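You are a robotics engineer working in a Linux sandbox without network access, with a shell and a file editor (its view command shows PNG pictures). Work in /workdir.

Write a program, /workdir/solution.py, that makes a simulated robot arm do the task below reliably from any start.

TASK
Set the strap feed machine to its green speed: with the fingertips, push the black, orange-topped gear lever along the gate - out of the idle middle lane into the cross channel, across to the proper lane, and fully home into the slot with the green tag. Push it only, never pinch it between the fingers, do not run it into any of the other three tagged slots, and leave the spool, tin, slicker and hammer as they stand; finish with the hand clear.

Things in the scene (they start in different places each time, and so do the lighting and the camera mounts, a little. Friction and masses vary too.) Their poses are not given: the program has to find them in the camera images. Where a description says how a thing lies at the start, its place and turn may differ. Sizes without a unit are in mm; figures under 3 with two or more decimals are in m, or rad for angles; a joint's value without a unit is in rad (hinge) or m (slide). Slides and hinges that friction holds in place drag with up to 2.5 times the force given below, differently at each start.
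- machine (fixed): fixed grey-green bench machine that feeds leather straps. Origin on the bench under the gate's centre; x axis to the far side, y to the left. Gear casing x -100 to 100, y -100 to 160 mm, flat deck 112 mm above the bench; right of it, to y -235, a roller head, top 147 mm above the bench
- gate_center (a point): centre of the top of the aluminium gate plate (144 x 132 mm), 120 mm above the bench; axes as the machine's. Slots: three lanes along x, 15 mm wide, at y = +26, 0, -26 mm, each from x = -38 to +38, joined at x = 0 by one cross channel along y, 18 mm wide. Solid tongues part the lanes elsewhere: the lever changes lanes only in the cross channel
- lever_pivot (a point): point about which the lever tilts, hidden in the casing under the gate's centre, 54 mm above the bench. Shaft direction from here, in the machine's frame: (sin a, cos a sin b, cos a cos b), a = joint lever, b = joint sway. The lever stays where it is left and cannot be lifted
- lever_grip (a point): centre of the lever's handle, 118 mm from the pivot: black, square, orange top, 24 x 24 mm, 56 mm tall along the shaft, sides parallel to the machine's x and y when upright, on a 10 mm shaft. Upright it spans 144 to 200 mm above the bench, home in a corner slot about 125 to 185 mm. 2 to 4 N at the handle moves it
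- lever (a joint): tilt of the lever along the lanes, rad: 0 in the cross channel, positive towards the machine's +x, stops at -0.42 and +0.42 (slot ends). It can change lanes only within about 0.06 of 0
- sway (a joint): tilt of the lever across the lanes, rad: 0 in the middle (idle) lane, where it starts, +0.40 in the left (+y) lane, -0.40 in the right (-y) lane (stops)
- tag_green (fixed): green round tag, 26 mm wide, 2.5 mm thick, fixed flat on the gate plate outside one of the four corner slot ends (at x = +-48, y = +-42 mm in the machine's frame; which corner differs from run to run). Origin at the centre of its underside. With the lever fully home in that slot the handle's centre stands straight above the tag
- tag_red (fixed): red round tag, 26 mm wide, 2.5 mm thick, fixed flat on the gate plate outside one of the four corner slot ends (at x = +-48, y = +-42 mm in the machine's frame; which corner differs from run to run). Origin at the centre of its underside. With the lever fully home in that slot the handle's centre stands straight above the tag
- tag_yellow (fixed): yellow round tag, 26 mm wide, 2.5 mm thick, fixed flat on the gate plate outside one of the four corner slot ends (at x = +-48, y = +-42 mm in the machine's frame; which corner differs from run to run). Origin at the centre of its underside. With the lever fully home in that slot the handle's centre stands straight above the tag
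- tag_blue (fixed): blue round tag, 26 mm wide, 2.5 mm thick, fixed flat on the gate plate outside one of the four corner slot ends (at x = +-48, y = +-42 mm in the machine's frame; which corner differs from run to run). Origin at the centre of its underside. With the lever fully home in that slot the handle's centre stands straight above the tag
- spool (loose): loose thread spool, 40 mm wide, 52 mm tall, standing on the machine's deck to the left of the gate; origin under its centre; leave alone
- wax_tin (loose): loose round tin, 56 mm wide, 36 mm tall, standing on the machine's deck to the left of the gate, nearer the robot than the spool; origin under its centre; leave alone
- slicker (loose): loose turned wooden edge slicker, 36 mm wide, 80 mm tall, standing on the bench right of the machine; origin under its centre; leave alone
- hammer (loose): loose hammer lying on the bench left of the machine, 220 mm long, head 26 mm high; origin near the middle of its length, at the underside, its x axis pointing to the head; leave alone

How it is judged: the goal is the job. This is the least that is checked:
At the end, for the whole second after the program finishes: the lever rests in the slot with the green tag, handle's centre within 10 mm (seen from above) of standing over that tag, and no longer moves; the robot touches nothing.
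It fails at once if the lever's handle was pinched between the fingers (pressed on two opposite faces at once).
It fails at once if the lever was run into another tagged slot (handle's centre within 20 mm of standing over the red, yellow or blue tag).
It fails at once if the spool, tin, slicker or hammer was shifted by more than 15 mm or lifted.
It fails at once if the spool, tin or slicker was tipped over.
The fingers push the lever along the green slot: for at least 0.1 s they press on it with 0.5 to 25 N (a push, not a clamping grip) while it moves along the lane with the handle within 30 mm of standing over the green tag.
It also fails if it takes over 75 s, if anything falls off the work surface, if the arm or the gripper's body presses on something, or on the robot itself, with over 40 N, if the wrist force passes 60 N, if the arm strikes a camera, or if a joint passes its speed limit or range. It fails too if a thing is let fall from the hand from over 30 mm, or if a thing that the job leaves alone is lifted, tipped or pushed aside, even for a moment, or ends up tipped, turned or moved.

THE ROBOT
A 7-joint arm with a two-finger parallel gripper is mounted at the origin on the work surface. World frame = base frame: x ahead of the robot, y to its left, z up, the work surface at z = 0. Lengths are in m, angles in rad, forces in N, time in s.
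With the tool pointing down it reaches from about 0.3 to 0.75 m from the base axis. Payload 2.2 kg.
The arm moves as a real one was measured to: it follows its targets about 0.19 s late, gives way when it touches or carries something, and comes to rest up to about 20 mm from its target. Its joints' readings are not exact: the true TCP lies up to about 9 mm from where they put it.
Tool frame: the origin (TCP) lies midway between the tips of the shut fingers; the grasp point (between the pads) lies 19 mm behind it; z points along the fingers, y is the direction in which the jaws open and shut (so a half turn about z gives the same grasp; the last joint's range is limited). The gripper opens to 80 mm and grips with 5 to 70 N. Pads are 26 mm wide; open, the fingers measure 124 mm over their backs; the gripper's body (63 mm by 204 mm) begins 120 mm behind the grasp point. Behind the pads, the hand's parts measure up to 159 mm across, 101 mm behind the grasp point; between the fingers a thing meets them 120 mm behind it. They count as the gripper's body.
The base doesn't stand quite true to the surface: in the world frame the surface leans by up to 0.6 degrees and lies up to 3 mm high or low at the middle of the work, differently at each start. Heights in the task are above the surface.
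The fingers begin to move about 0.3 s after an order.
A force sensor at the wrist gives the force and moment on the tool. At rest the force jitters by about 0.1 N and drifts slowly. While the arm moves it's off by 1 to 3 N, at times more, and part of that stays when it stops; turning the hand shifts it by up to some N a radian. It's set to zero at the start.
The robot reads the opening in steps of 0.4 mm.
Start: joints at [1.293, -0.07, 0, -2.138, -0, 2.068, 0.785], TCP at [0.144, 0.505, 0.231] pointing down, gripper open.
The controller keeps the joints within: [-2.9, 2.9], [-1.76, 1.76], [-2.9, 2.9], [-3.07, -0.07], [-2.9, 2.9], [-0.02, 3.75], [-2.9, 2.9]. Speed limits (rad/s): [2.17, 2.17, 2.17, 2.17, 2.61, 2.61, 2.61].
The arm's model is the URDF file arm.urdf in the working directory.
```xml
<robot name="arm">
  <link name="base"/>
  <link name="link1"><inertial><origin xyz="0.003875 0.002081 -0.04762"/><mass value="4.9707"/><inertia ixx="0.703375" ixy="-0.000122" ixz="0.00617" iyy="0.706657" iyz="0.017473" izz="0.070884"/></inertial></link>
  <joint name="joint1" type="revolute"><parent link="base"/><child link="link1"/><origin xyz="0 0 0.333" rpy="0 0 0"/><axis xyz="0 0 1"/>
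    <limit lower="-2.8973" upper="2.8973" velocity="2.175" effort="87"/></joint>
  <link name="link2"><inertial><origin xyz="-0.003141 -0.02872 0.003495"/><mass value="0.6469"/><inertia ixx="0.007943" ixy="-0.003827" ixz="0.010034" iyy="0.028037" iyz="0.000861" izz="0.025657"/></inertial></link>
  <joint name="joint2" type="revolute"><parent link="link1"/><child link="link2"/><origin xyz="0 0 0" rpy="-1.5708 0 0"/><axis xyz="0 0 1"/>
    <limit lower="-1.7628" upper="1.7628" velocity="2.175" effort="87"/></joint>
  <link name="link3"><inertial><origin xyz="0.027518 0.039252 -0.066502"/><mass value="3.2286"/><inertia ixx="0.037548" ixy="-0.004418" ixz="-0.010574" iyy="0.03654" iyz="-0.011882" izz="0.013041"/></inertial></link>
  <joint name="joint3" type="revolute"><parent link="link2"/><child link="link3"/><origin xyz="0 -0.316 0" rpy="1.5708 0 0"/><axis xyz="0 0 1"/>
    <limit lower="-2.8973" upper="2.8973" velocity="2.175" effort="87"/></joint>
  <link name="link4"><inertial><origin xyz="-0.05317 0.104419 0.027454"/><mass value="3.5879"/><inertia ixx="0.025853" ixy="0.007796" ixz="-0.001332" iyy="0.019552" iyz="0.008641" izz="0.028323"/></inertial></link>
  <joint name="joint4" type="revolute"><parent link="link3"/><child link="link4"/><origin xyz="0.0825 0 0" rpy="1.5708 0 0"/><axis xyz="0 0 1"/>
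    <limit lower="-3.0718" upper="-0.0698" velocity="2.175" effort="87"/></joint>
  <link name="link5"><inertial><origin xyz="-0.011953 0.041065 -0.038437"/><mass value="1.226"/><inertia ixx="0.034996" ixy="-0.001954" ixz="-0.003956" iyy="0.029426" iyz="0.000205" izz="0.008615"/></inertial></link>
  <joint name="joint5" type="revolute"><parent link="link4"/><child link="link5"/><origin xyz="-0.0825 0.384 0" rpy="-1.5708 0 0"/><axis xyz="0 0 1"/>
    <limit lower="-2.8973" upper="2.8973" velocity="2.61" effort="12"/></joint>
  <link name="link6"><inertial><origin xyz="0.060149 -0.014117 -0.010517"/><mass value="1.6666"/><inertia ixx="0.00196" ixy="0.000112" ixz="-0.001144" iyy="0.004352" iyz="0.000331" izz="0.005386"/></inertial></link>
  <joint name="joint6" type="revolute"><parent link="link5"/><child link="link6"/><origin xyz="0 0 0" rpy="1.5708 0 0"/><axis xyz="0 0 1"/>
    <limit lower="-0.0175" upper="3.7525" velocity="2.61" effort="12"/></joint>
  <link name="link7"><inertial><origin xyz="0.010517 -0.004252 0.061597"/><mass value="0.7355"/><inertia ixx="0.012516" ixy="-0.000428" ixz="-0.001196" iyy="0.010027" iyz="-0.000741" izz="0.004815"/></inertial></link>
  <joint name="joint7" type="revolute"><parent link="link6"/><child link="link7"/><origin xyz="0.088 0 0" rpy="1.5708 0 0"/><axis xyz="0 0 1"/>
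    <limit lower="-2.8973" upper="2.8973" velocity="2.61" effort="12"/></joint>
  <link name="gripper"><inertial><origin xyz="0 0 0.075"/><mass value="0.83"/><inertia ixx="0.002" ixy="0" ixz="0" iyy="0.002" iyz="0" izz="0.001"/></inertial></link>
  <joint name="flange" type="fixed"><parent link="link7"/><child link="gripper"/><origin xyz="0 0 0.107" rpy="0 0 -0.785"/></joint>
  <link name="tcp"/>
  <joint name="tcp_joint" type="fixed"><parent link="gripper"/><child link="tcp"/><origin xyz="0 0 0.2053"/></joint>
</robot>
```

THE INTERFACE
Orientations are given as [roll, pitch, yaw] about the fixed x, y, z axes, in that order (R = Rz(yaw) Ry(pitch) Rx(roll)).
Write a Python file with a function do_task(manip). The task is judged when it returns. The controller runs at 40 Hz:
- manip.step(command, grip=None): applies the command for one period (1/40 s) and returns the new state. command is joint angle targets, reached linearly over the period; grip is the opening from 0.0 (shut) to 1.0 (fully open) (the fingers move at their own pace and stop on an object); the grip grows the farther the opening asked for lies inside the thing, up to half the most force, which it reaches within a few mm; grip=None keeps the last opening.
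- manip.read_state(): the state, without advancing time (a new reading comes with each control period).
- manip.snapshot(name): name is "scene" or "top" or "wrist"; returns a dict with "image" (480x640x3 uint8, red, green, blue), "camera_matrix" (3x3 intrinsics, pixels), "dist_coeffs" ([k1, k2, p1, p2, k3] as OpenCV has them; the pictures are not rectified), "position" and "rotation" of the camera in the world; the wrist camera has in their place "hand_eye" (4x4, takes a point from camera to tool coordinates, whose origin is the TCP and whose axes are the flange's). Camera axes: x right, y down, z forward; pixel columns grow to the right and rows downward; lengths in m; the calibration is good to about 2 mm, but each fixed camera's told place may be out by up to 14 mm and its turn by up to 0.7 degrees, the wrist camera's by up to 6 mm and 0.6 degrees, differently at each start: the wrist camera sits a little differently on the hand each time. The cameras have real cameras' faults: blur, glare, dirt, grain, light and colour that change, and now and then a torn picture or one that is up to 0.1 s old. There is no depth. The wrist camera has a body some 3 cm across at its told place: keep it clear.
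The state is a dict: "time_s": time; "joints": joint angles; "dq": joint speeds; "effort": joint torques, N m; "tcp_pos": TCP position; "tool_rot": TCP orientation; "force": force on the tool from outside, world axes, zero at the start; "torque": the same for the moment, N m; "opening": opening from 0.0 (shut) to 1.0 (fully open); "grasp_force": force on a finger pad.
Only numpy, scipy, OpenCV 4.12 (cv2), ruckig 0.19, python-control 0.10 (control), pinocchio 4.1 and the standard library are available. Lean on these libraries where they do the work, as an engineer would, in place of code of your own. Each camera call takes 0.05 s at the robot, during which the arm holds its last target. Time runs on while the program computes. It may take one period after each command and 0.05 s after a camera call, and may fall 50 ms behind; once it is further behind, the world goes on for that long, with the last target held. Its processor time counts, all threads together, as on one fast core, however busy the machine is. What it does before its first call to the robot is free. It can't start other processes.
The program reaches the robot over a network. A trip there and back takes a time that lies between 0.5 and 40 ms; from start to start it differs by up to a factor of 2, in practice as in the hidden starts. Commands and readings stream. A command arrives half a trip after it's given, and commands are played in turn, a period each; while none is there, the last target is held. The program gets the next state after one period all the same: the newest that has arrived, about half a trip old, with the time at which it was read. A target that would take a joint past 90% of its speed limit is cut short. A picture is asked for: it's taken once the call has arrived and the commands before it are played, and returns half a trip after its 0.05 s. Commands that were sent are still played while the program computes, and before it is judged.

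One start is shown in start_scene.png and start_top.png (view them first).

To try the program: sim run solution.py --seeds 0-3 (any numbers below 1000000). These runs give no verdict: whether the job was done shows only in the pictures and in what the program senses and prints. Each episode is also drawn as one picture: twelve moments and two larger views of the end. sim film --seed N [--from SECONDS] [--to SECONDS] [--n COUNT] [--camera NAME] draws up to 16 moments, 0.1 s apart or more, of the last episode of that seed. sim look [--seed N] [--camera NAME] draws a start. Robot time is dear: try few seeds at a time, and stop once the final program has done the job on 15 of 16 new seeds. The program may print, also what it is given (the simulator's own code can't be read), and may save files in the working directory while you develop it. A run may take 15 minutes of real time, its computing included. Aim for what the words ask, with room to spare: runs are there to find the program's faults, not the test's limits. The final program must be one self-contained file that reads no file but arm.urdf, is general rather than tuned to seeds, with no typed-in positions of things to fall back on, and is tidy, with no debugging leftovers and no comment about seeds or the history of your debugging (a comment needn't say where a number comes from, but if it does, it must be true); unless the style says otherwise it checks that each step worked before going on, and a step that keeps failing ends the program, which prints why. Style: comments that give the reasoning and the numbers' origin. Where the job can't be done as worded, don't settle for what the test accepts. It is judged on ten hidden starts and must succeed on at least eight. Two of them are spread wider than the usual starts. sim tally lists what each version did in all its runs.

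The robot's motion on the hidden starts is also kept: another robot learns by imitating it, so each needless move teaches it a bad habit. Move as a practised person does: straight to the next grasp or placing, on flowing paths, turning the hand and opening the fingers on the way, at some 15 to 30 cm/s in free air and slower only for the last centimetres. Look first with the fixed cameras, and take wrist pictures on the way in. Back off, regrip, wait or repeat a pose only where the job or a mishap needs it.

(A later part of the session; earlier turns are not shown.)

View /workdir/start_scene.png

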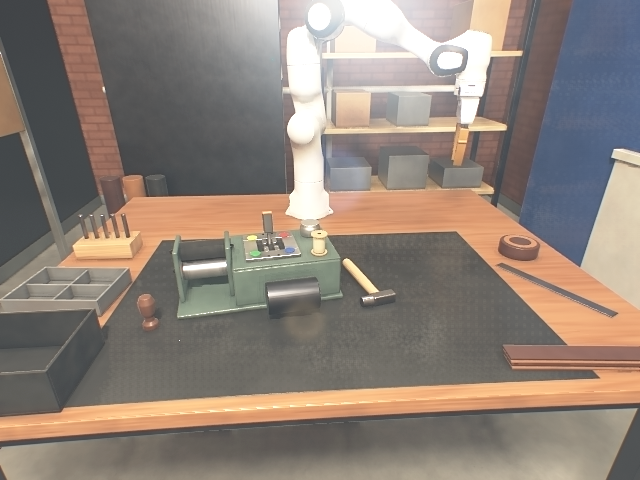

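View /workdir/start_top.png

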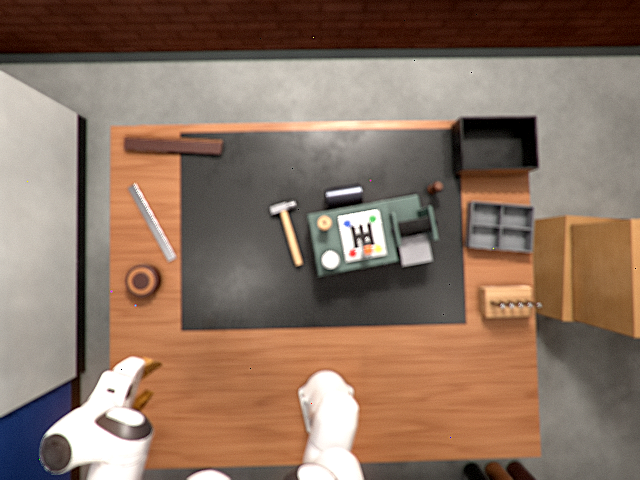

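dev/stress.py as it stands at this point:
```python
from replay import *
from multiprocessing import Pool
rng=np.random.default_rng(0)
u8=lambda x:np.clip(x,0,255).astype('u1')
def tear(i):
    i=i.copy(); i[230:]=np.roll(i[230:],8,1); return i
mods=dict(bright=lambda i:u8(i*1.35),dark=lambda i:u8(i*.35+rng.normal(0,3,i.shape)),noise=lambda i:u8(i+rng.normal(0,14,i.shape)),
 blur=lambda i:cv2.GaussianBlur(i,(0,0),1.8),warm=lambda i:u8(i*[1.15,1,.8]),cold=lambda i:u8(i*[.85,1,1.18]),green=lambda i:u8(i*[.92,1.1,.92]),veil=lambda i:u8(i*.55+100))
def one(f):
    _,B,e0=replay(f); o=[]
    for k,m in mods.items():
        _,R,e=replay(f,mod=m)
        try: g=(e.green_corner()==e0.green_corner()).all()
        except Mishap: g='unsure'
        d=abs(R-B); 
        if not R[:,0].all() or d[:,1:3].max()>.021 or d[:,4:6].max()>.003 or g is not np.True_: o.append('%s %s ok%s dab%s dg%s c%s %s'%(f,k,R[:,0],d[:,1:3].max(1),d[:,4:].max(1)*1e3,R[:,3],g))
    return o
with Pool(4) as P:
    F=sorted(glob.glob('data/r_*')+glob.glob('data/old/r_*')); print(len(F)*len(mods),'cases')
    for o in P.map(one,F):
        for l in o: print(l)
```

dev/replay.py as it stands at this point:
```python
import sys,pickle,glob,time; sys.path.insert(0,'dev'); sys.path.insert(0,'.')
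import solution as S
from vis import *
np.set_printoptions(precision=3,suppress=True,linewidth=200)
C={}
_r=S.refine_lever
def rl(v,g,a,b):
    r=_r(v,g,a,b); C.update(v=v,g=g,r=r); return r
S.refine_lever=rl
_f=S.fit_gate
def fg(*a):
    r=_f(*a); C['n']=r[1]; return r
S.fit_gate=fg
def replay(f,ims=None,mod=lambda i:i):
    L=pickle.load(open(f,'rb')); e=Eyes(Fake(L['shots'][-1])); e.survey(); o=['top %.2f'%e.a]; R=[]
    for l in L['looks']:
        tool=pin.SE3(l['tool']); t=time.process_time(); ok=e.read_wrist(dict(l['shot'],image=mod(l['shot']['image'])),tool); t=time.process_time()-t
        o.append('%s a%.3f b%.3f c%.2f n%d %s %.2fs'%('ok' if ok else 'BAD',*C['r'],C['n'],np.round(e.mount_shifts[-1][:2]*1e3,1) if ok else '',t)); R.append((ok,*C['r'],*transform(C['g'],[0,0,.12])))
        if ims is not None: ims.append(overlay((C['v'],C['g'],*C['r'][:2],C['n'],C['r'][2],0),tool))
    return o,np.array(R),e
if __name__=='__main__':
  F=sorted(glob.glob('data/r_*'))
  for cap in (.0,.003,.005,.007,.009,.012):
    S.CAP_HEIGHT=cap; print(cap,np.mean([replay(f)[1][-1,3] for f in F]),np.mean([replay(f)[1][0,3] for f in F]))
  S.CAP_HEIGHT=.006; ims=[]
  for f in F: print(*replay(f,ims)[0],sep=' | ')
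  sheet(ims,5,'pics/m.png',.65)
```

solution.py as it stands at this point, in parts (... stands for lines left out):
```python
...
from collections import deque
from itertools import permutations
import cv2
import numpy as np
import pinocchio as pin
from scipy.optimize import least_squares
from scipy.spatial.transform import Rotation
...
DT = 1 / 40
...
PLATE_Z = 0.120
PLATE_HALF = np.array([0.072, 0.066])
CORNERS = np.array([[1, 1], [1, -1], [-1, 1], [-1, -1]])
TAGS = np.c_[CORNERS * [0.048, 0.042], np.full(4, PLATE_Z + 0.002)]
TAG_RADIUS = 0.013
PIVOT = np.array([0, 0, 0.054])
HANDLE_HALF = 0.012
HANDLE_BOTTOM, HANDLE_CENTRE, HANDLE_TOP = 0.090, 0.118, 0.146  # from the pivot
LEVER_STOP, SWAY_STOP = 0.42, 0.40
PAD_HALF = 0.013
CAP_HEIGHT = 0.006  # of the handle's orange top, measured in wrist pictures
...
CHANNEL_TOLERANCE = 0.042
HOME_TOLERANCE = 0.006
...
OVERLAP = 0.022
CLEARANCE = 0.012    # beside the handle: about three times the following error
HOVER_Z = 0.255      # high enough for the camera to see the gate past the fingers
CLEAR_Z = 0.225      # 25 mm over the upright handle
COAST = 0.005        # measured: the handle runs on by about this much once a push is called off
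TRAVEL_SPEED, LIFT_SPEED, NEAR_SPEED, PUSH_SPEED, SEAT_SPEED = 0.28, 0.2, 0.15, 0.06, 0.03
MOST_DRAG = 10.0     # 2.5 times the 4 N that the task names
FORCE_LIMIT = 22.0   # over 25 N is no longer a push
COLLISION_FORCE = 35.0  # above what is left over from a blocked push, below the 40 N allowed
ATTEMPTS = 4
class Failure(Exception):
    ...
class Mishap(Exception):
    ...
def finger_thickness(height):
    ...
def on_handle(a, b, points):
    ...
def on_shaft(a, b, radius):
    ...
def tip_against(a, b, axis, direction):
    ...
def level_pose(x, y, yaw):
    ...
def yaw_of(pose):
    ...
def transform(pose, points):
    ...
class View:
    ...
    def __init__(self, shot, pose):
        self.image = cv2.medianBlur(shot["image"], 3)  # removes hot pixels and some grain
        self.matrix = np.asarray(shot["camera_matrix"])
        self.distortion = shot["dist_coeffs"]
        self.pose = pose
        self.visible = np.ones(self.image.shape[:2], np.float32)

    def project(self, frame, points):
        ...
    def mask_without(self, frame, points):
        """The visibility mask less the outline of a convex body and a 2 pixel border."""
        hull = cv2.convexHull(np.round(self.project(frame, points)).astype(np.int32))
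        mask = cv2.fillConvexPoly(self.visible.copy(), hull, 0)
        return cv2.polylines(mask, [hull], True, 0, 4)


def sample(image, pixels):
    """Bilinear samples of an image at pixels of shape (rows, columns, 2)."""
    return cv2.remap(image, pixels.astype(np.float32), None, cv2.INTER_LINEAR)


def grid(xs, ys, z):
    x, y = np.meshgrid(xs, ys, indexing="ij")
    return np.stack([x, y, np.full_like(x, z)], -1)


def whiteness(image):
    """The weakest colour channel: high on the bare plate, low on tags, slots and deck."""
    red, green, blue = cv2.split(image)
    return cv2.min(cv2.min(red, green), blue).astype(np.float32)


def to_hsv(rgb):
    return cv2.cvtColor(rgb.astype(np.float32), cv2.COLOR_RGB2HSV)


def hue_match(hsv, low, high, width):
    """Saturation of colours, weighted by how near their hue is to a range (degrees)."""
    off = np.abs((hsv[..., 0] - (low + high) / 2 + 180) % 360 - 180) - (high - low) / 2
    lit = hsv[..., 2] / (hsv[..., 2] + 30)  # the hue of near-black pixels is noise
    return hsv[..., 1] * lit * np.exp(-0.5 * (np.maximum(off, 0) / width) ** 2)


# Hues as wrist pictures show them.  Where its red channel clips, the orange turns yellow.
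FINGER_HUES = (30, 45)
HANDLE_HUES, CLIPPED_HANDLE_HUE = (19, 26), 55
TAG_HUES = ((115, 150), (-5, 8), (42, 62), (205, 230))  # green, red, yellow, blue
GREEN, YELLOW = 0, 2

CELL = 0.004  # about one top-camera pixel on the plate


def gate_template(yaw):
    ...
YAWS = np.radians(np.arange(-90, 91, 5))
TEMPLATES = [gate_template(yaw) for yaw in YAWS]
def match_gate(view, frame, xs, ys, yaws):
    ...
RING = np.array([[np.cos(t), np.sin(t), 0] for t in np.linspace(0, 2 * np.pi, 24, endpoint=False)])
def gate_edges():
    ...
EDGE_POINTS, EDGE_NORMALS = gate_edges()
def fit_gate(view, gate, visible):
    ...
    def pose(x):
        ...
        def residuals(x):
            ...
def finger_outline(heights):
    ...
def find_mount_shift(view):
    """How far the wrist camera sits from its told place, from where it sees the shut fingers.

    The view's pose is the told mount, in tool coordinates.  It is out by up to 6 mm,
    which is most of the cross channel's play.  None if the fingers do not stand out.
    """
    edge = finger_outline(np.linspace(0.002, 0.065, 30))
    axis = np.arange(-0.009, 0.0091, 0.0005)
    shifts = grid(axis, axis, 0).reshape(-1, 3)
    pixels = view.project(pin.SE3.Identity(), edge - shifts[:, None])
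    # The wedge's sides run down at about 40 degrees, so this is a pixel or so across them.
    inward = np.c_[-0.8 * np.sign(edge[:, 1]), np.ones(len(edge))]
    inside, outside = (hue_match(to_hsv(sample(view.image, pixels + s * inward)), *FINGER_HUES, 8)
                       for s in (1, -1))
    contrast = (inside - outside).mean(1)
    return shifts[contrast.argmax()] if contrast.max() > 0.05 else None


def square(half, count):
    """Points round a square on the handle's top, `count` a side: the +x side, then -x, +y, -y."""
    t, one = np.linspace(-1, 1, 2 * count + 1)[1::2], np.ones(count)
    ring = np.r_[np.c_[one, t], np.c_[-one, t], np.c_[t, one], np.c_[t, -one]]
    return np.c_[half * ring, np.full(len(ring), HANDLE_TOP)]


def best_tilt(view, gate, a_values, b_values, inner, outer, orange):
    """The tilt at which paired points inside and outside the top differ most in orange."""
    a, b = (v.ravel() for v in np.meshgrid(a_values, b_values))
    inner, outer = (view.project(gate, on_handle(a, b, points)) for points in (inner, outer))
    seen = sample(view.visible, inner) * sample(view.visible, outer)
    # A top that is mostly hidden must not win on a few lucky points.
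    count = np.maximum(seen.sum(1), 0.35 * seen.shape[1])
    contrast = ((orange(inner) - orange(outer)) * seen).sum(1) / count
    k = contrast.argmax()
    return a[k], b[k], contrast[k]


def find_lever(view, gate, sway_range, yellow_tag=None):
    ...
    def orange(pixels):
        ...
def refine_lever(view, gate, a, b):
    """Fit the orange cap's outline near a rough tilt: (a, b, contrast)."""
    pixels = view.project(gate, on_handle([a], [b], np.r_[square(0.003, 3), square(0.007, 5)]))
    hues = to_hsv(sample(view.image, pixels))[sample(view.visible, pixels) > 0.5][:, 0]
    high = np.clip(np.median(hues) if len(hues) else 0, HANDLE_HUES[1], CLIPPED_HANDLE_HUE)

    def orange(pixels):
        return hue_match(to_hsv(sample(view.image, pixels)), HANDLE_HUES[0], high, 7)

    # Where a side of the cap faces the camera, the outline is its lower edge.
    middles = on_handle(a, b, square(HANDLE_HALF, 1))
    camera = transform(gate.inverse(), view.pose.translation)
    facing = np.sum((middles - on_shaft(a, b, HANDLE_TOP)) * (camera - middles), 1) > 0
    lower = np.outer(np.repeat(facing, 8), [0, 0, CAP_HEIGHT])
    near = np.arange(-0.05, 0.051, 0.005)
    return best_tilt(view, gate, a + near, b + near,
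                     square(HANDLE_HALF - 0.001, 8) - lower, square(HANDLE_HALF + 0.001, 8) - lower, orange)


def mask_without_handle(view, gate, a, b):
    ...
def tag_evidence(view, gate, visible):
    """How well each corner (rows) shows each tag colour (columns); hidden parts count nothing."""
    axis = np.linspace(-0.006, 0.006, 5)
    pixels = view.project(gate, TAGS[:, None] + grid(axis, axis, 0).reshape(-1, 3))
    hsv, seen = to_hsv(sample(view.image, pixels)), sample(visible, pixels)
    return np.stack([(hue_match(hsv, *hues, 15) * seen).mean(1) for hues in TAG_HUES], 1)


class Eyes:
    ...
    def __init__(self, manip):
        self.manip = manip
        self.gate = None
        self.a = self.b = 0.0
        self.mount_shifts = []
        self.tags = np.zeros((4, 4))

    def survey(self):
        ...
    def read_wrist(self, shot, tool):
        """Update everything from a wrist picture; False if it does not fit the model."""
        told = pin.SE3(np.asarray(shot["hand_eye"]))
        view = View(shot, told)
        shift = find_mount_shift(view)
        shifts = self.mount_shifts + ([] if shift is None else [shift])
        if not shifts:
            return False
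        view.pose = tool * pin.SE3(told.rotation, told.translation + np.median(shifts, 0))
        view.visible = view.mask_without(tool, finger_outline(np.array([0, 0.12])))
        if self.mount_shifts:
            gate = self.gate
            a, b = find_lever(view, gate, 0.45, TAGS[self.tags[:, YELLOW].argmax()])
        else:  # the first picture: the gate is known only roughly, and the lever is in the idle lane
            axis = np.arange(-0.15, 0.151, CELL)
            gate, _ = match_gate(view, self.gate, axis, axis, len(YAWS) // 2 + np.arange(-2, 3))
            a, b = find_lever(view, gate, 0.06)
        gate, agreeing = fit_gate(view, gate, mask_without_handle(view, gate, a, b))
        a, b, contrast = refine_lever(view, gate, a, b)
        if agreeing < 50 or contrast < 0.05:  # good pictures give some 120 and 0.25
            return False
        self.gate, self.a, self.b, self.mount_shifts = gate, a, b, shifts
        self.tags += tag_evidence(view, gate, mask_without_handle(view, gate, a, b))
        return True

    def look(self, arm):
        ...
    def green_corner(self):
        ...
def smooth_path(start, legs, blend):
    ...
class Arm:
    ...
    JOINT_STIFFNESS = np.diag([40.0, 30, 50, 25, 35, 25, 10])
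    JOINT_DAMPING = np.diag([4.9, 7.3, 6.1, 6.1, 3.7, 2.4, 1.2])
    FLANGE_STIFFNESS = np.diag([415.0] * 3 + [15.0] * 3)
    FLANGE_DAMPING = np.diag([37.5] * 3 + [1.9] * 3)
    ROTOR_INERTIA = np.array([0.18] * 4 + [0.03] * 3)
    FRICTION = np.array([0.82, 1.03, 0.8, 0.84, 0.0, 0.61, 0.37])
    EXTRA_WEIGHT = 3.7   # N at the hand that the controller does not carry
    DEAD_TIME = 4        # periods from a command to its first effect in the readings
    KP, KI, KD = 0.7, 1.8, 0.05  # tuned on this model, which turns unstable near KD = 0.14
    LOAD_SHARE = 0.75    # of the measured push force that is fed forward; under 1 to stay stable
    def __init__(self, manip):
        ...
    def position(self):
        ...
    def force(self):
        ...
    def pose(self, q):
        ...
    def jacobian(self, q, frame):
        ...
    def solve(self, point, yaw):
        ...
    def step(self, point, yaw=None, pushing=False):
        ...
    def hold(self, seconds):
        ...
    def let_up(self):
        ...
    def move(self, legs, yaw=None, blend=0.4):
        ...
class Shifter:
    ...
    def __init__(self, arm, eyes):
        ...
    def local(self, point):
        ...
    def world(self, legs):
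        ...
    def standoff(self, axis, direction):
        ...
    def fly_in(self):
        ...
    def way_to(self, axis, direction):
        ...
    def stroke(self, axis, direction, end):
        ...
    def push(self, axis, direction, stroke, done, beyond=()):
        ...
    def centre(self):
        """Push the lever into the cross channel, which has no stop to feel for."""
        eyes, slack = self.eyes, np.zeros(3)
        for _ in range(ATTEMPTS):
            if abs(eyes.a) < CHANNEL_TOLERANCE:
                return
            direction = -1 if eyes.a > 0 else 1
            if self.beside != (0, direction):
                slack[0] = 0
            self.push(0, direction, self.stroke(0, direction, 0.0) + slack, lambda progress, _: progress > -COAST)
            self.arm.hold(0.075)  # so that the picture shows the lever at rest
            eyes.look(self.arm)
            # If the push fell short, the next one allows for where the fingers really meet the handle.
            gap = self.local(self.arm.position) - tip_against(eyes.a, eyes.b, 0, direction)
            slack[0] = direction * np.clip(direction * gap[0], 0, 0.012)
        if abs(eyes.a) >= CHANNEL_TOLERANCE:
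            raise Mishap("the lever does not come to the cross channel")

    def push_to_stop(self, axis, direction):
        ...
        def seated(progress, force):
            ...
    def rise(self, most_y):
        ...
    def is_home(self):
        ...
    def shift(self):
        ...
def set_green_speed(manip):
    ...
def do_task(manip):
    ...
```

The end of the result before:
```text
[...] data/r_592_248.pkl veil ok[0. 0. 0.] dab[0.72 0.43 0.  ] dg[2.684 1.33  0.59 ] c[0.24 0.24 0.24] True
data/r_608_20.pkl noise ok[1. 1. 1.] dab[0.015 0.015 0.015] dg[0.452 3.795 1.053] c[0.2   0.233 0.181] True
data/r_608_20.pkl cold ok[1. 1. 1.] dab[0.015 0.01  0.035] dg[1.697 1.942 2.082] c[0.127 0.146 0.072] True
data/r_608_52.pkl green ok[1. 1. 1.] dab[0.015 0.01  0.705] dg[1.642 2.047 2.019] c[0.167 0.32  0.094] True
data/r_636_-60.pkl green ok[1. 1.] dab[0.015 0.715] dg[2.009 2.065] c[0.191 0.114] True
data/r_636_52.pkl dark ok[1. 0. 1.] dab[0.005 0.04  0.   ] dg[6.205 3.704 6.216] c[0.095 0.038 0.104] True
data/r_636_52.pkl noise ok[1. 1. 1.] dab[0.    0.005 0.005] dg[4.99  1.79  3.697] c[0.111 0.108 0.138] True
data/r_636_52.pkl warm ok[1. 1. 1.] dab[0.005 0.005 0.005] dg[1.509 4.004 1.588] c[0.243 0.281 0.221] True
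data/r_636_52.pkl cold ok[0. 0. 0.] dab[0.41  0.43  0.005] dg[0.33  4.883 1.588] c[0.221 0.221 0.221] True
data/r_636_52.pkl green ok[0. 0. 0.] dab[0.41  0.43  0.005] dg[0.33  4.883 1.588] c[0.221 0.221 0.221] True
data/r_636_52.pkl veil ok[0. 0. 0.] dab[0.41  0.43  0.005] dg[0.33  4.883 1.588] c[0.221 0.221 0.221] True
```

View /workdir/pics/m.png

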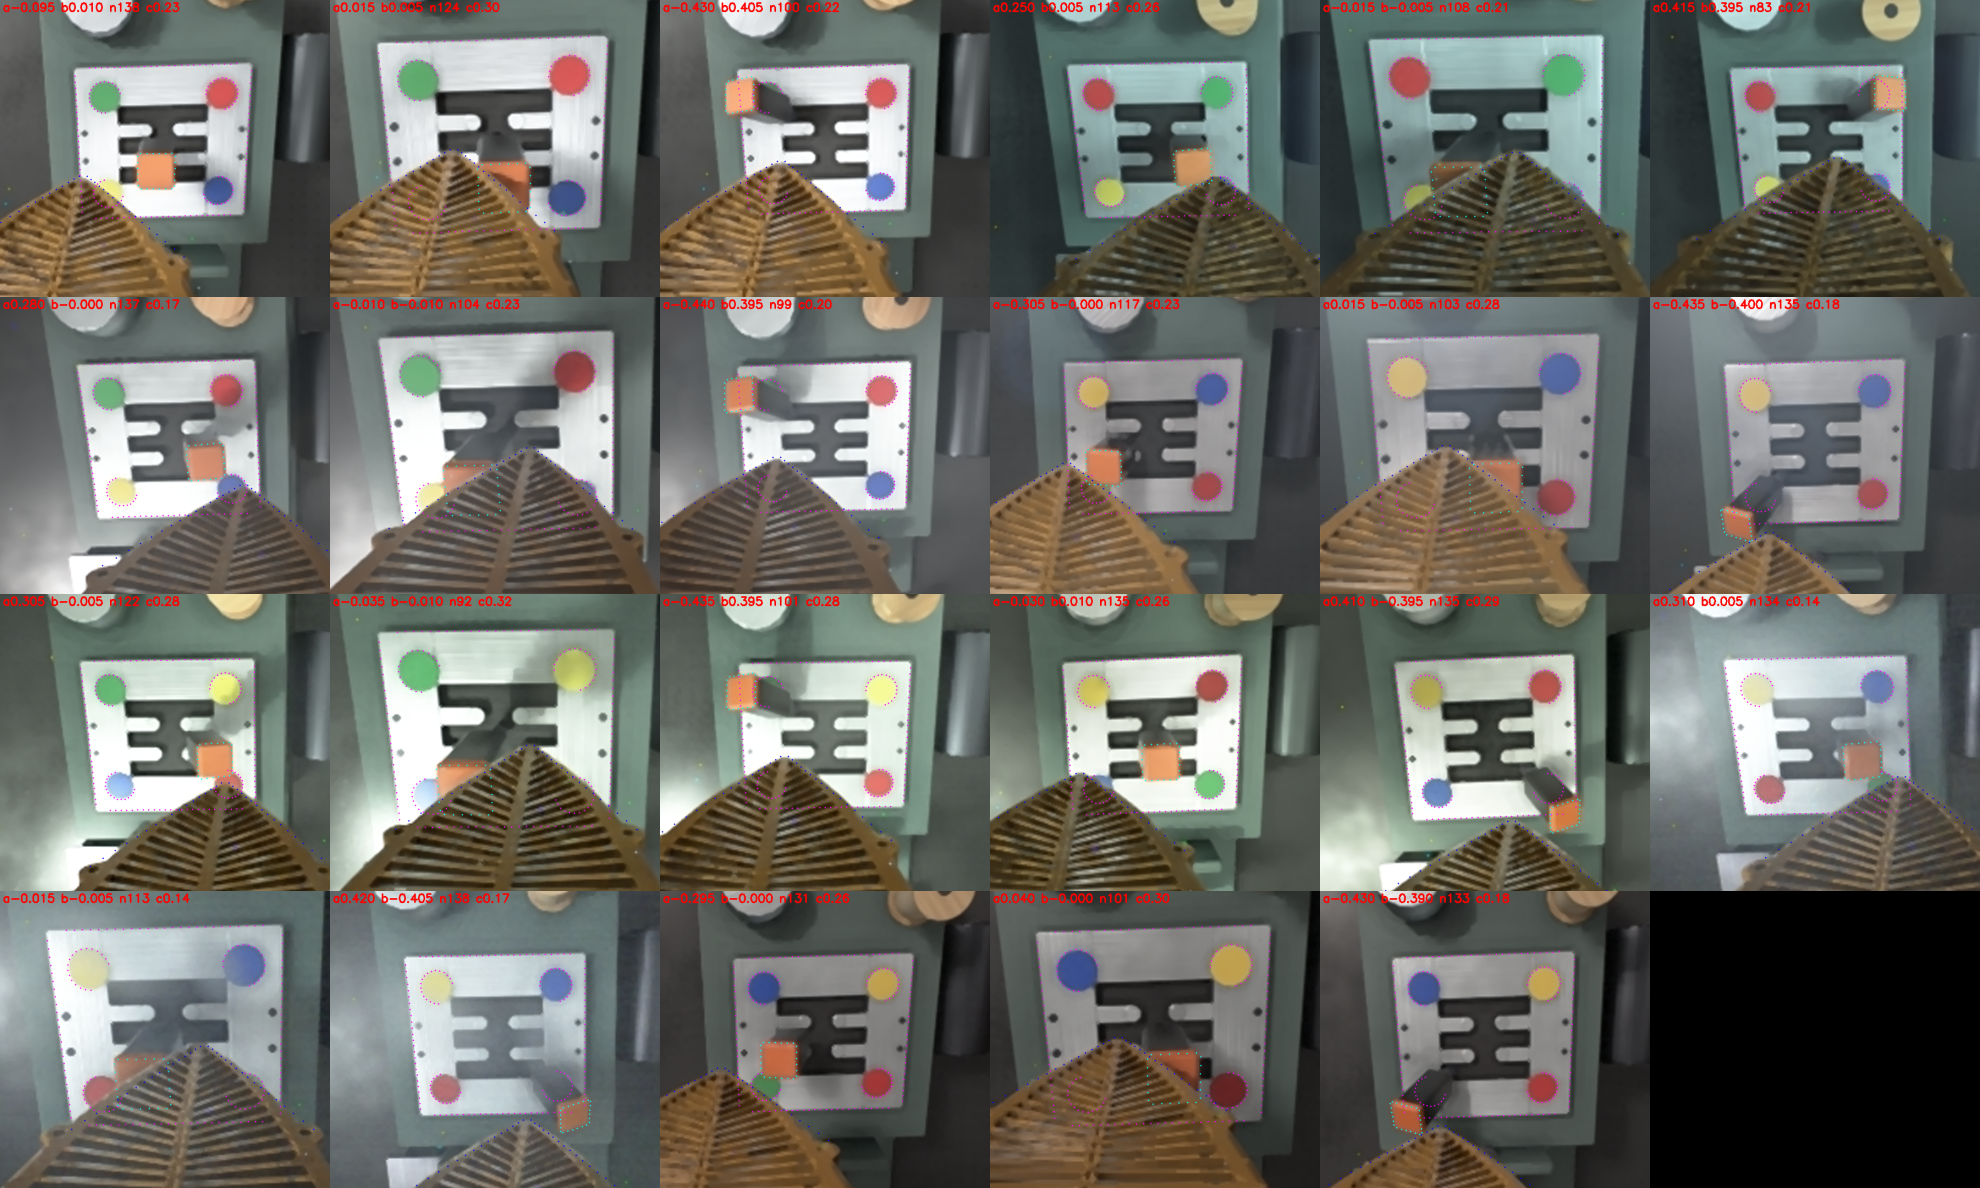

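```bash
cd /workdir; python3 - <<'E'
s=open('solution.py').read()
def rep(a,b,n=1):
    global s
    assert s.count(a)==n,(s.count(a),a); s=s.replace(a,b)
def between(a,b,new):
    global s
    i=s.index(a); j=s.index(b,i); s=s[:i]+new+s[j:]
rep("        self.visible = np.ones(self.image.shape[:2], np.float32)\n","        self.visible = np.ones(self.image.shape[:2], np.float32)\n        self.gains = np.ones(3, np.float32)\n")
rep("""        return cv2.polylines(mask, [hull], True, 0, 4)
""",'''        return cv2.polylines(mask, [hull], True, 0, 4)

    def balance_white(self, gate):
        """Take the light's colour from the bare aluminium between the tags, where it is not clipped."""
        along = np.linspace(-0.025, 0.025, 9)
        strips = np.r_[grid([-0.056, -0.048, 0.048, 0.056], along, PLATE_Z),
                       grid(along, [-0.056, -0.048, 0.048, 0.056], PLATE_Z).transpose(1, 0, 2)]
        pixels = self.project(gate, strips)
        rgb = sample(self.image, pixels)[sample(self.visible, pixels) > 0.5].astype(np.float32) + 1
        rgb = rgb[(rgb.max(1) < 250) & (rgb.min(1) > 0.65 * rgb.max(1))]
        if len(rgb) >= 12:
            self.gains = np.median(rgb.mean(1, keepdims=True) / rgb, 0)

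    def hsv(self, pixels):
        return cv2.cvtColor(sample(self.image, pixels) * self.gains, cv2.COLOR_RGB2HSV)
''')
between("def to_hsv","def hue_match","")
rep("FINGER_HUES = (30, 45)\n","")
rep("HANDLE_HUES, CLIPPED_HANDLE_HUE = (19, 26), 55","HANDLE_HUES, CLIPPED_HANDLE_HUE = (19, 28), 55")
between("    inside, outside = (hue_match(to_hsv","def square",'''    # The fingers are redder than plate and deck in any light.  The cap on each point's say
    # keeps a tag or the handle behind them from outvoting the rest.
    inside, outside = (np.log(sample(view.image, pixels + s * inward) + 15.0) @ [1, 0, -1] for s in (1, -1))
    contrast = np.tanh((inside - outside) / 0.5).mean(1)
    return shifts[contrast.argmax()] if contrast.max() > 0.08 else None


''')
between("def best_tilt","    # Where a side of the cap",'''def best_tilt(view, gate, a_values, b_values, inner, outer, orange, expected=None):
    """The tilt at which paired points inside and outside the top differ most in orange."""
    a, b = (v.ravel() for v in np.meshgrid(a_values, b_values))
    inner, outer = (view.project(gate, on_handle(a, b, points)) for points in (inner, outer))
    seen = sample(view.visible, inner) * sample(view.visible, outer)
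    # A top that is mostly hidden must not win on a few lucky points.
    count = np.maximum(seen.sum(1), 0.35 * seen.shape[1])
    contrast = ((orange(inner) - orange(outer)) * seen).sum(1) / count
    favour = 1 if expected is None else 1 + 2 * np.exp(-(np.hypot(a - expected[0], b - expected[1]) / 0.25) ** 4)
    k = (contrast * favour).argmax()
    return a[k], b[k], contrast[k]


def find_lever(view, gate, sway_range, expected=None, yellow_tag=None):
    """Rough tilt (a, b) of the lever, searched over the whole length of the lanes."""
    may_clip = np.ones_like(view.visible)
    if yellow_tag is not None:  # a clipped orange looks just like the yellow tag
        may_clip = view.mask_without(gate, yellow_tag + TAG_RADIUS * RING)

    def orange(pixels):
        clipped = (sample(view.image, pixels)[..., 0] > 245) & (sample(may_clip, pixels) > 0.5)
        return hue_match(view.hsv(pixels), HANDLE_HUES[0], np.where(clipped, CLIPPED_HANDLE_HUE, HANDLE_HUES[1]), 7)

    inner = np.r_[square(0.005, 3), square(0.009, 3)]
    return best_tilt(view, gate, np.arange(-0.45, 0.46, 0.03), np.arange(-sway_range, sway_range + 0.01, 0.03),
                     inner, np.tile(square(0.016, 3), (2, 1)), orange, expected)[:2]


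def refine_lever(view, gate, a, b):
    """Fit the orange cap's outline near a rough tilt: (a, b, contrast)."""
    pixels = view.project(gate, on_handle([a], [b], np.r_[square(0.003, 3), square(0.007, 5)]))
    hues = view.hsv(pixels)[sample(view.visible, pixels) > 0.5][:, 0]
    high = np.clip(np.median(hues) if len(hues) else 0, HANDLE_HUES[1], CLIPPED_HANDLE_HUE)

    def orange(pixels):
        return hue_match(view.hsv(pixels), HANDLE_HUES[0], high, 7)

''')
rep("to_hsv(sample(view.image, pixels)), sample(visible, pixels)","view.hsv(pixels), sample(visible, pixels)")
between("        shifts = self.mount_shifts +","        gate, agreeing =",'''        shifts = self.mount_shifts + ([] if shift is None else [shift])
        view.pose = tool * pin.SE3(told.rotation, told.translation + (np.median(shifts, 0) if shifts else 0))
        view.visible = view.mask_without(tool, finger_outline(np.array([0, 0.12])))
        if self.seen_close:
            gate = self.gate
            view.balance_white(gate)
            a, b = find_lever(view, gate, 0.45, (self.a, self.b), TAGS[self.tags[:, YELLOW].argmax()])
        else:  # the gate is known only roughly, and the lever is still in the idle lane
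            axis = np.arange(-0.15, 0.151, CELL)
            gate, _ = match_gate(view, self.gate, axis, axis, len(YAWS) // 2 + np.arange(-2, 3))
            view.balance_white(gate)
            a, b = find_lever(view, gate, 0.06)
''')
rep("        self.mount_shifts = []\n","        self.seen_close = False\n        self.mount_shifts = []\n")
rep("        self.gate, self.a, self.b, self.mount_shifts = gate, a, b, shifts\n","        self.gate, self.a, self.b, self.mount_shifts, self.seen_close = gate, a, b, shifts, True\n")
rep("""            self.arm.hold(0.075)  # so that the picture shows the lever at rest
""","""            self.arm.hold(0.075)  # so that the picture shows the lever at rest
            eyes.a = 0.0
""")
open('solution.py','w').write(s)
s=open('dev/replay.py').read()
s=s.replace("        tool=pin.SE3(l['tool']); t=","        if e.seen_close: e.a,e.b=(0,0) if abs(l['abc'][1])<.2 else np.sign(l['abc'][:2])*[.42,.4]\n        tool=pin.SE3(l['tool']); t=").replace("if ok else ''","if e.mount_shifts else ''")
s=s[:s.index("  for cap in")]+"  ims=[]\n  for f in F+sorted(glob.glob('data/old/r_*')): print(*replay(f,ims)[0],sep=' | ')\n"
open('dev/replay.py','w').write(s)
E
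python3 dev/replay.py; OMP_NUM_THREADS=1 python3 dev/stress.py
```

```text
top -0.06 | ok a-0.095 b0.010 c0.22 n138 [2.5 3. ] 0.07s | ok a0.015 b0.005 c0.29 n125 [4.  5.5] 0.05s | ok a-0.435 b0.400 c0.22 n99 [2.5 2.5] 0.05s
top 0.18 | ok a0.250 b0.005 c0.21 n112 [1. 2.] 0.06s | ok a-0.025 b-0.000 c0.26 n105 [1.5 1.5] 0.05s | ok a0.415 b0.400 c0.23 n81 [0.5 2. ] 0.05s
top 0.27 | ok a0.280 b-0.005 c0.17 n138 [1.5 1.5] 0.07s | ok a-0.015 b-0.005 c0.16 n102 [-2.5  7. ] 0.06s | ok a-0.440 b0.390 c0.19 n98 [1.5 2. ] 0.05s
top -0.21 | ok a-0.305 b-0.000 c0.22 n117 [-0.5 -1.5] 0.06s | ok a0.015 b-0.005 c0.26 n102 [ 0.5 -1.5] 0.05s | ok a-0.435 b-0.400 c0.19 n135 [-0.5 -2.5] 0.05s
top 0.30 | ok a0.310 b-0.005 c0.24 n122 [ 4.5 -2. ] 0.07s | ok a-0.030 b-0.010 c0.29 n91 [ 5.  -2.5] 0.05s | ok a-0.435 b0.395 c0.25 n100 [ 4.5 -2. ] 0.05s
top -0.00 | ok a-0.020 b0.010 c0.21 n134 [-2.  0.] 0.06s | ok a0.415 b-0.400 c0.24 n135 [-1.5  0. ] 0.05s
top 0.30 | ok a0.315 b-0.000 c0.16 n131 [ 1.  -1.5] 0.07s | ok a-0.015 b-0.000 c0.13 n105 [-3.  4.] 0.05s | ok a0.420 b-0.405 c0.16 n136 [ 1. -1.] 0.05s
top -0.24 | ok a-0.295 b-0.000 c0.27 n131 [-5.  -2.5] 0.06s | ok a0.040 b-0.000 c0.29 n102 [-4.   0.5] 0.05s | ok a-0.425 b-0.395 c0.18 n134 [-5. -3.] 0.05s
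top 0.33 | ok a0.350 b0.005 c0.20 n132 [ 3.5 -2.5] 0.06s | ok a-0.040 b0.005 c0.23 n126 [ 5. -2.] 0.05s | ok a-0.020 b0.005 c0.27 n129 [5.  0.5] 0.05s | ok a-0.435 b0.395 c0.17 n94 [ 4.  -2.5] 0.05s
top 0.12 | ok a0.160 b0.010 c0.21 n135 [0.5 0.5] 0.06s | ok a0.010 b0.010 c0.31 n114 [ 2.  -0.5] 0.06s | ok a-0.425 b0.405 c0.22 n89 [0.5 1.5] 0.06s
top 0.27 | ok a0.280 b-0.000 c0.21 n127 [ 3.5 -1.5] 0.06s | ok a-0.030 b-0.005 c0.28 n123 [ 4. -2.] 0.05s | ok a0.420 b-0.400 c0.19 n139 [ 2.5 -1.5] 0.05s
top -0.03 | ok a-0.030 b0.010 c0.19 n119 [3. 3.] 0.06s | ok a-0.000 b-0.000 c0.26 n119 [4.  5.5] 0.05s | ok a0.420 b0.395 c0.17 n71 [2.5 4. ] 0.05s
96 cases
data/old/r_524_-36.pkl dark ok[1. 1. 1. 1.] dab[0.005 0.005 0.005 0.03 ] dg[0.222 0.019 1.337 0.75 ] c[0.148 0.195 0.223 0.077] True
data/old/r_524_-36.pkl blur ok[1. 1. 1. 1.] dab[0.01  0.01  0.005 0.   ] dg[1.319 4.752 1.717 1.425] c[0.137 0.194 0.209 0.125] True
data/old/r_524_-36.pkl cold ok[1. 1. 1. 0.] dab[0.03  0.04  0.01  0.025] dg[0.499 0.3   0.426 0.213] c[0.082 0.203 0.143 0.013] True
data/old/r_524_-36.pkl green ok[1. 1. 1. 1.] dab[0.42  0.095 0.01  0.16 ] dg[0.473 0.17  0.003 0.041] c[0.102 0.239 0.239 0.079] True
data/old/r_524_-36.pkl veil ok[1. 1. 1. 1.] dab[0.    0.01  0.    0.025] dg[0.436 5.203 1.318 0.993] c[0.113 0.138 0.147 0.059] True
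data/old/r_564_-44.pkl blur ok[1. 1. 1.] dab[0.005 0.    0.005] dg[0.705 5.71  1.368] c[0.149 0.239 0.153] True
data/old/r_564_-44.pkl veil ok[1. 1. 1.] dab[0.01  0.005 0.   ] dg[0.66  5.029 0.668] c[0.121 0.15  0.11 ] True
data/old/r_568_24.pkl blur ok[1. 1. 1.] dab[0.    0.005 0.01 ] dg[0.874 4.336 0.842] c[0.154 0.211 0.143] True
data/old/r_568_24.pkl veil ok[1. 1. 1.] dab[0.015 0.005 0.01 ] dg[0.576 4.803 0.592] c[0.12  0.148 0.058] True
data/old/r_620_168.pkl noise ok[1. 1. 1.] dab[0.025 0.    0.005] dg[0.658 0.92  0.873] c[0.184 0.33  0.16 ] True
data/r_560_100.pkl noise ok[1. 1. 1.] dab[0.005 0.    0.005] dg[1.582 3.425 1.577] c[0.249 0.209 0.206] True
data/r_560_100.pkl blur ok[1. 1. 1.] dab[0.01  0.005 0.005] dg[1.119 3.249 1.421] c[0.153 0.149 0.135] True
data/r_592_248.pkl cold ok[1. 1. 1.] dab[0.    0.005 0.035] dg[0.464 0.681 0.538] c[0.174 0.191 0.078] True
data/r_608_20.pkl noise ok[1. 1. 1.] dab[0.015 0.015 0.015] dg[0.938 4.168 1.565] c[0.197 0.174 0.19 ] True
data/r_636_52.pkl noise ok[1. 1. 1.] dab[0.    0.04  0.005] dg[0.543 4.893 1.679] c[0.135 0.07  0.156] True
```

```bash
cd /workdir; python3 - <<'E'
s=open('solution.py').read()
def rep(a,b,n=1):
    global s
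    assert s.count(a)==n,(s.count(a),a); s=s.replace(a,b)
rep("        shift = find_mount_shift(view)\n","        # Down beside the handle, its orange runs into the fingers' outline.\n        shift = find_mount_shift(view) if tool.translation[2] > CLEAR_Z else None\n")
rep("np.tanh((inside - outside) / 0.5).mean(1)","np.tanh(np.maximum(inside - outside, -0.05) / 0.5).mean(1)")
rep("The cap on each point's say\n    # keeps a tag","Limits on each point's say\n    # keep a tag")
open('solution.py','w').write(s)
E
python3 dev/replay.py | sed 's/ [0-9.]*s//g'; OMP_NUM_THREADS=1 python3 dev/stress.py
cat > dev/fault.py <<'E'

# fault injection: first centring stroke is wrong; optionally not checked
_stroke=Shifter.stroke; N=[0]
def stroke(self,axis,direction,end):
    if axis==0 and end==0 and N[0]==0:
        N[0]=1; end=-direction*ERR
    return _stroke(self,axis,direction,end)
Shifter.stroke=stroke
_c=Shifter.centre
def centre(self):
    global CHANNEL_TOLERANCE
    keep=CHANNEL_TOLERANCE
    if BLIND and N[0]==0: CHANNEL_TOLERANCE=.2
    try: _c(self)
    finally: CHANNEL_TOLERANCE=keep
Shifter.centre=centre
E
i=0; for cfg in "0.09 0 2" "-0.10 0 9" "0.07 1 7" "0.16 1 5"; do set -- $cfg; (cat solution.py dev/tail.py dev/fault.py; echo "ERR=$1; BLIND=$2") > dev/f$i.py; (echo "== $cfg"; sim run dev/f$i.py --seeds $3) > dev/f$i.out 2>&1; i=$((i+1)); done; cat dev/f?.out
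```

```text
top -0.06 | ok a-0.095 b0.010 c0.22 n138 [2.5 3. ] | ok a0.015 b0.005 c0.29 n125 [2.5 3. ] | ok a-0.435 b0.400 c0.22 n100 [2.5 2.5]
top 0.18 | ok a0.250 b0.005 c0.21 n112 [1. 2.] | ok a-0.025 b-0.000 c0.26 n105 [1. 2.] | ok a0.415 b0.400 c0.23 n81 [0.5 2. ]
top 0.27 | ok a0.280 b-0.005 c0.17 n138 [1.5 1.5] | ok a-0.010 b-0.010 c0.21 n104 [1.5 1.5] | ok a-0.440 b0.395 c0.20 n99 [1.5 2. ]
top -0.21 | ok a-0.305 b-0.000 c0.22 n117 [-0.5 -1.5] | ok a0.015 b-0.005 c0.27 n101 [-0.5 -1.5] | ok a-0.435 b-0.400 c0.19 n135 [-0.5 -2.5]
top 0.30 | ok a0.310 b-0.005 c0.24 n122 [ 4. -2.] | ok a-0.030 b-0.010 c0.28 n90 [ 4. -2.] | ok a-0.435 b0.395 c0.25 n101 [ 4.5 -2. ]
top -0.00 | ok a-0.020 b0.010 c0.21 n134 [-2.  0.] | ok a0.415 b-0.400 c0.24 n135 [-1.5  0. ]
top 0.30 | ok a0.315 b-0.000 c0.16 n131 [ 1.  -1.5] | ok a-0.020 b-0.000 c0.18 n108 [ 1.  -1.5] | ok a0.420 b-0.405 c0.16 n137 [ 1. -1.]
top -0.24 | ok a-0.295 b-0.000 c0.27 n131 [-5.  -2.5] | ok a0.040 b-0.000 c0.31 n101 [-5.  -2.5] | ok a-0.430 b-0.390 c0.18 n133 [-5. -3.]
top 0.33 | ok a0.350 b0.005 c0.20 n132 [ 3.5 -2.5] | ok a-0.035 b0.005 c0.24 n123 [ 3.5 -2.5] | ok a-0.020 b0.005 c0.27 n128 [ 3.5 -2.5] | ok a-0.435 b0.395 c0.17 n90 [ 4.  -2.5]
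top 0.12 | ok a0.160 b0.010 c0.21 n135 [0.5 0.5] | ok a0.010 b0.010 c0.30 n114 [0.5 0.5] | ok a-0.425 b0.405 c0.22 n90 [0.5 1.5]
top 0.27 | ok a0.280 b-0.005 c0.21 n126 [ 3.  -1.5] | ok a-0.030 b-0.010 c0.28 n122 [ 3.  -1.5] | ok a0.420 b-0.400 c0.19 n139 [ 2.5 -1.5]
top -0.03 | ok a-0.030 b0.010 c0.19 n119 [3. 3.] | ok a-0.000 b-0.000 c0.27 n119 [3. 3.] | ok a0.420 b0.395 c0.17 n72 [2.5 4. ]
96 cases
data/old/r_524_-36.pkl bright ok[1. 1. 1. 0.] dab[0.    0.015 0.005 0.025] dg[1.045 1.028 0.859 2.715] c[0.097 0.126 0.2   0.043] True
data/old/r_524_-36.pkl dark ok[1. 1. 1. 1.] dab[0.005 0.01  0.005 0.03 ] dg[0.222 0.025 0.059 0.326] c[0.148 0.203 0.226 0.077] True
data/old/r_524_-36.pkl noise ok[1. 1. 1. 1.] dab[0.01  0.04  0.005 0.005] dg[0.509 0.466 0.453 0.09 ] c[0.18  0.223 0.29  0.163] True
data/old/r_524_-36.pkl cold ok[1. 1. 1. 0.] dab[0.03 0.04 0.01 0.03] dg[0.499 0.517 0.463 0.174] c[0.082 0.2   0.18  0.014] True
data/old/r_524_-36.pkl green ok[1. 1. 1. 0.] dab[0.42  0.095 0.015 0.03 ] dg[0.473 0.023 0.013 0.037] c[0.102 0.264 0.253 0.037] True
data/old/r_524_-36.pkl veil ok[1. 1. 1. 0.] dab[0.    0.005 0.    0.09 ] dg[0.436 0.438 0.439 0.459] c[0.113 0.12  0.146 0.025] True
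data/old/r_620_168.pkl noise ok[1. 1. 1.] dab[0.025 0.    0.005] dg[0.658 0.626 0.804] c[0.184 0.331 0.161] True
data/r_592_248.pkl cold ok[1. 1. 1.] dab[0.    0.005 0.03 ] dg[0.464 0.505 0.575] c[0.174 0.222 0.079] True
== 0.09 0 2
seed 2: ran (11.8 s)
  peaks (forces smoothed over 0.04 s; joint_speed as a share of its limit): {'wrist_N': 8.32, 'joint_speed': 0.3}
  printed:
    top [0.568 0.024] a 0.27
    look t=3.2 ok=1 a=0.280 b=-0.005 c=0.21 n=126 gate [566.7  11.4 118.9] yaw -0.17 he [ 3.  -1.5] green [0.   0.19 0.   0.  ] cpu 0.07
    look t=4.8 ok=1 a=0.085 b=-0.000 c=0.25 n=115 gate [566.   13.1 120.7] yaw -0.17 he [ 3.  -1.5] green [0.   0.19 0.   0.  ] cpu 0.04
      centre dir -1 tip [ 37.   -3.2 176.2] slack -1.0 F 4.3
    look t=5.5 ok=1 a=0.010 b=-0.005 c=0.23 n=113 gate [566.2  13.4 120.9] yaw -0.17 he [ 3.  -1.5] green [0.   0.19 0.   0.  ] cpu 0.04
      centre dir -1 tip [ 26.2  -0.8 179.7] slack -1.1 F 3.2
      stop 1 -1 off [-0.1 -2.4 -1.5] F [-0.6  7.3  1.4]
      stop 0 1 off [-0.1  1.   0. ] F [-6.8  1.   0.6]
    look t=10.5 ok=1 a=0.415 b=-0.400 c=0.20 n=139 gate [566.3  12.1 120.6] yaw -0.17 he [ 2.8 -1.3] green [0.   0.19 0.   0.  ] cpu 0.05
    The lever is home in the green slot.
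    data/r_568_24.pkl
seed 2 drawn, picture: /workdir/pics/film_29_2.png
1 run
== -0.10 0 9
seed 9: ran (13.86 s, 0.1 s of it while the program computed)
  peaks (forces smoothed over 0.04 s; joint_speed as a share of its limit): {'wrist_N': 10.61, 'joint_speed': 0.32}
  printed:
    top [0.608 0.02 ] a -0.21
    look t=3.0 ok=1 a=-0.305 b=-0.000 c=0.22 n=121 gate [608.   11.  126.2] yaw 0.02 he [-0.5 -1.5] green [0.   0.   0.   0.08] cpu 0.08
    look t=5.1 ok=1 a=0.105 b=-0.000 c=0.25 n=98 gate [606.8   9.5 124.1] yaw 0.02 he [-0.5 -1.5] green [0.   0.   0.   0.08] cpu 0.04
      centre dir 1 tip [ -7.9   0.8 178.9] slack 0.3 F 2.1
    look t=7.0 ok=1 a=0.020 b=-0.005 c=0.19 n=94 gate [607.1   8.6 123.2] yaw 0.02 he [-0.5 -1.5] green [0.   0.   0.   0.16] cpu 0.04
      centre dir -1 tip [ 24.2   0.8 182.1] slack 2.4 F 3.1
      stop 1 -1 off [-1.  -4.9 -0.2] F [0.1 8.  0.4]
      stop 0 -1 off [-7.1  0.1  1.4] F [ 6.4 -0.6  0.4]
    look t=12.5 ok=1 a=-0.435 b=-0.405 c=0.19 n=135 gate [605.9   9.1 124.6] yaw 0.02 he [-0.5 -2. ] green [0.   0.   0.   0.16] cpu 0.06
    The lever is home in the green slot.
    data/r_608_20.pkl
seed 9 drawn, picture: /workdir/pics/film_30_9.png
1 run
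== 0.07 1 7
seed 7: ran (10.97 s)
  peaks (forces smoothed over 0.04 s; joint_speed as a share of its limit): {'wrist_N': 8.65, 'joint_speed': 0.3}
  printed:
    top [0.56 0.1 ] a 0.18
    look t=3.0 ok=1 a=0.250 b=-0.000 c=0.21 n=112 gate [568.5  96.9 125.2] yaw 0.11 he [1. 2.] green [0.55 0.   0.   0.  ] cpu 0.07
    look t=4.5 ok=1 a=0.075 b=-0.000 c=0.28 n=105 gate [568.   98.7 126.2] yaw 0.11 he [1. 2.] green [0.93 0.   0.   0.  ] cpu 0.04
      centre dir -1 tip [ 32.7  -3.3 176.8] slack 1.8 F 3.5
      stop 1 1 off [-0.4  5.6 -1. ] F [ 0.4 -6.8  0.3]
      stop 0 1 off [ 1.9 -0.3 -0.1] F [-6.5 -0.9  0.7]
    look t=9.7 ok=1 a=0.415 b=0.400 c=0.23 n=83 gate [569.3  98.4 125.9] yaw 0.11 he [0.8 2. ] green [0.93 0.   0.   0.  ] cpu 0.05
    The lever is home in the green slot.
    data/r_560_100.pkl
seed 7 drawn, picture: /workdir/pics/film_31_7.png
1 run
== 0.16 1 5
seed 5: ran (10.74 s, 0.06 s of it while the program computed)
  peaks (forces smoothed over 0.04 s; joint_speed as a share of its limit): {'wrist_N': 10.13, 'joint_speed': 0.28}
  printed:
    top [0.648 0.028] a -0.24
    look t=3.0 ok=1 a=-0.295 b=-0.000 c=0.26 n=132 gate [656.6  26.1 122.5] yaw -0.40 he [-5.  -2.5] green [0.  0.  0.  0.3] cpu 0.07
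    look t=4.4 ok=1 a=-0.140 b=0.005 c=0.29 n=109 gate [654.9  26.2 121.9] yaw -0.40 he [-5.  -2.5] green [0.  0.  0.  0.3] cpu 0.05
      centre dir 1 tip [-43.7   0.6 176.9] slack 0.1 F 3.1
      stop 1 -1 off [-1.  -7.  -0.7] F [-0.4  8.6 -0.1]
      stop 0 -1 off [-2.7 -0.8  1.2] F [5.9 0.8 0.1]
    look t=9.4 ok=1 a=-0.430 b=-0.395 c=0.18 n=133 gate [654.7  24.8 120.8] yaw -0.40 he [-5.  -2.8] green [0.  0.  0.  0.3] cpu 0.09
    The lever is home in the green slot.
    data/r_648_28.pkl
seed 5 drawn, picture: /workdir/pics/film_32_5.png
1 run
```

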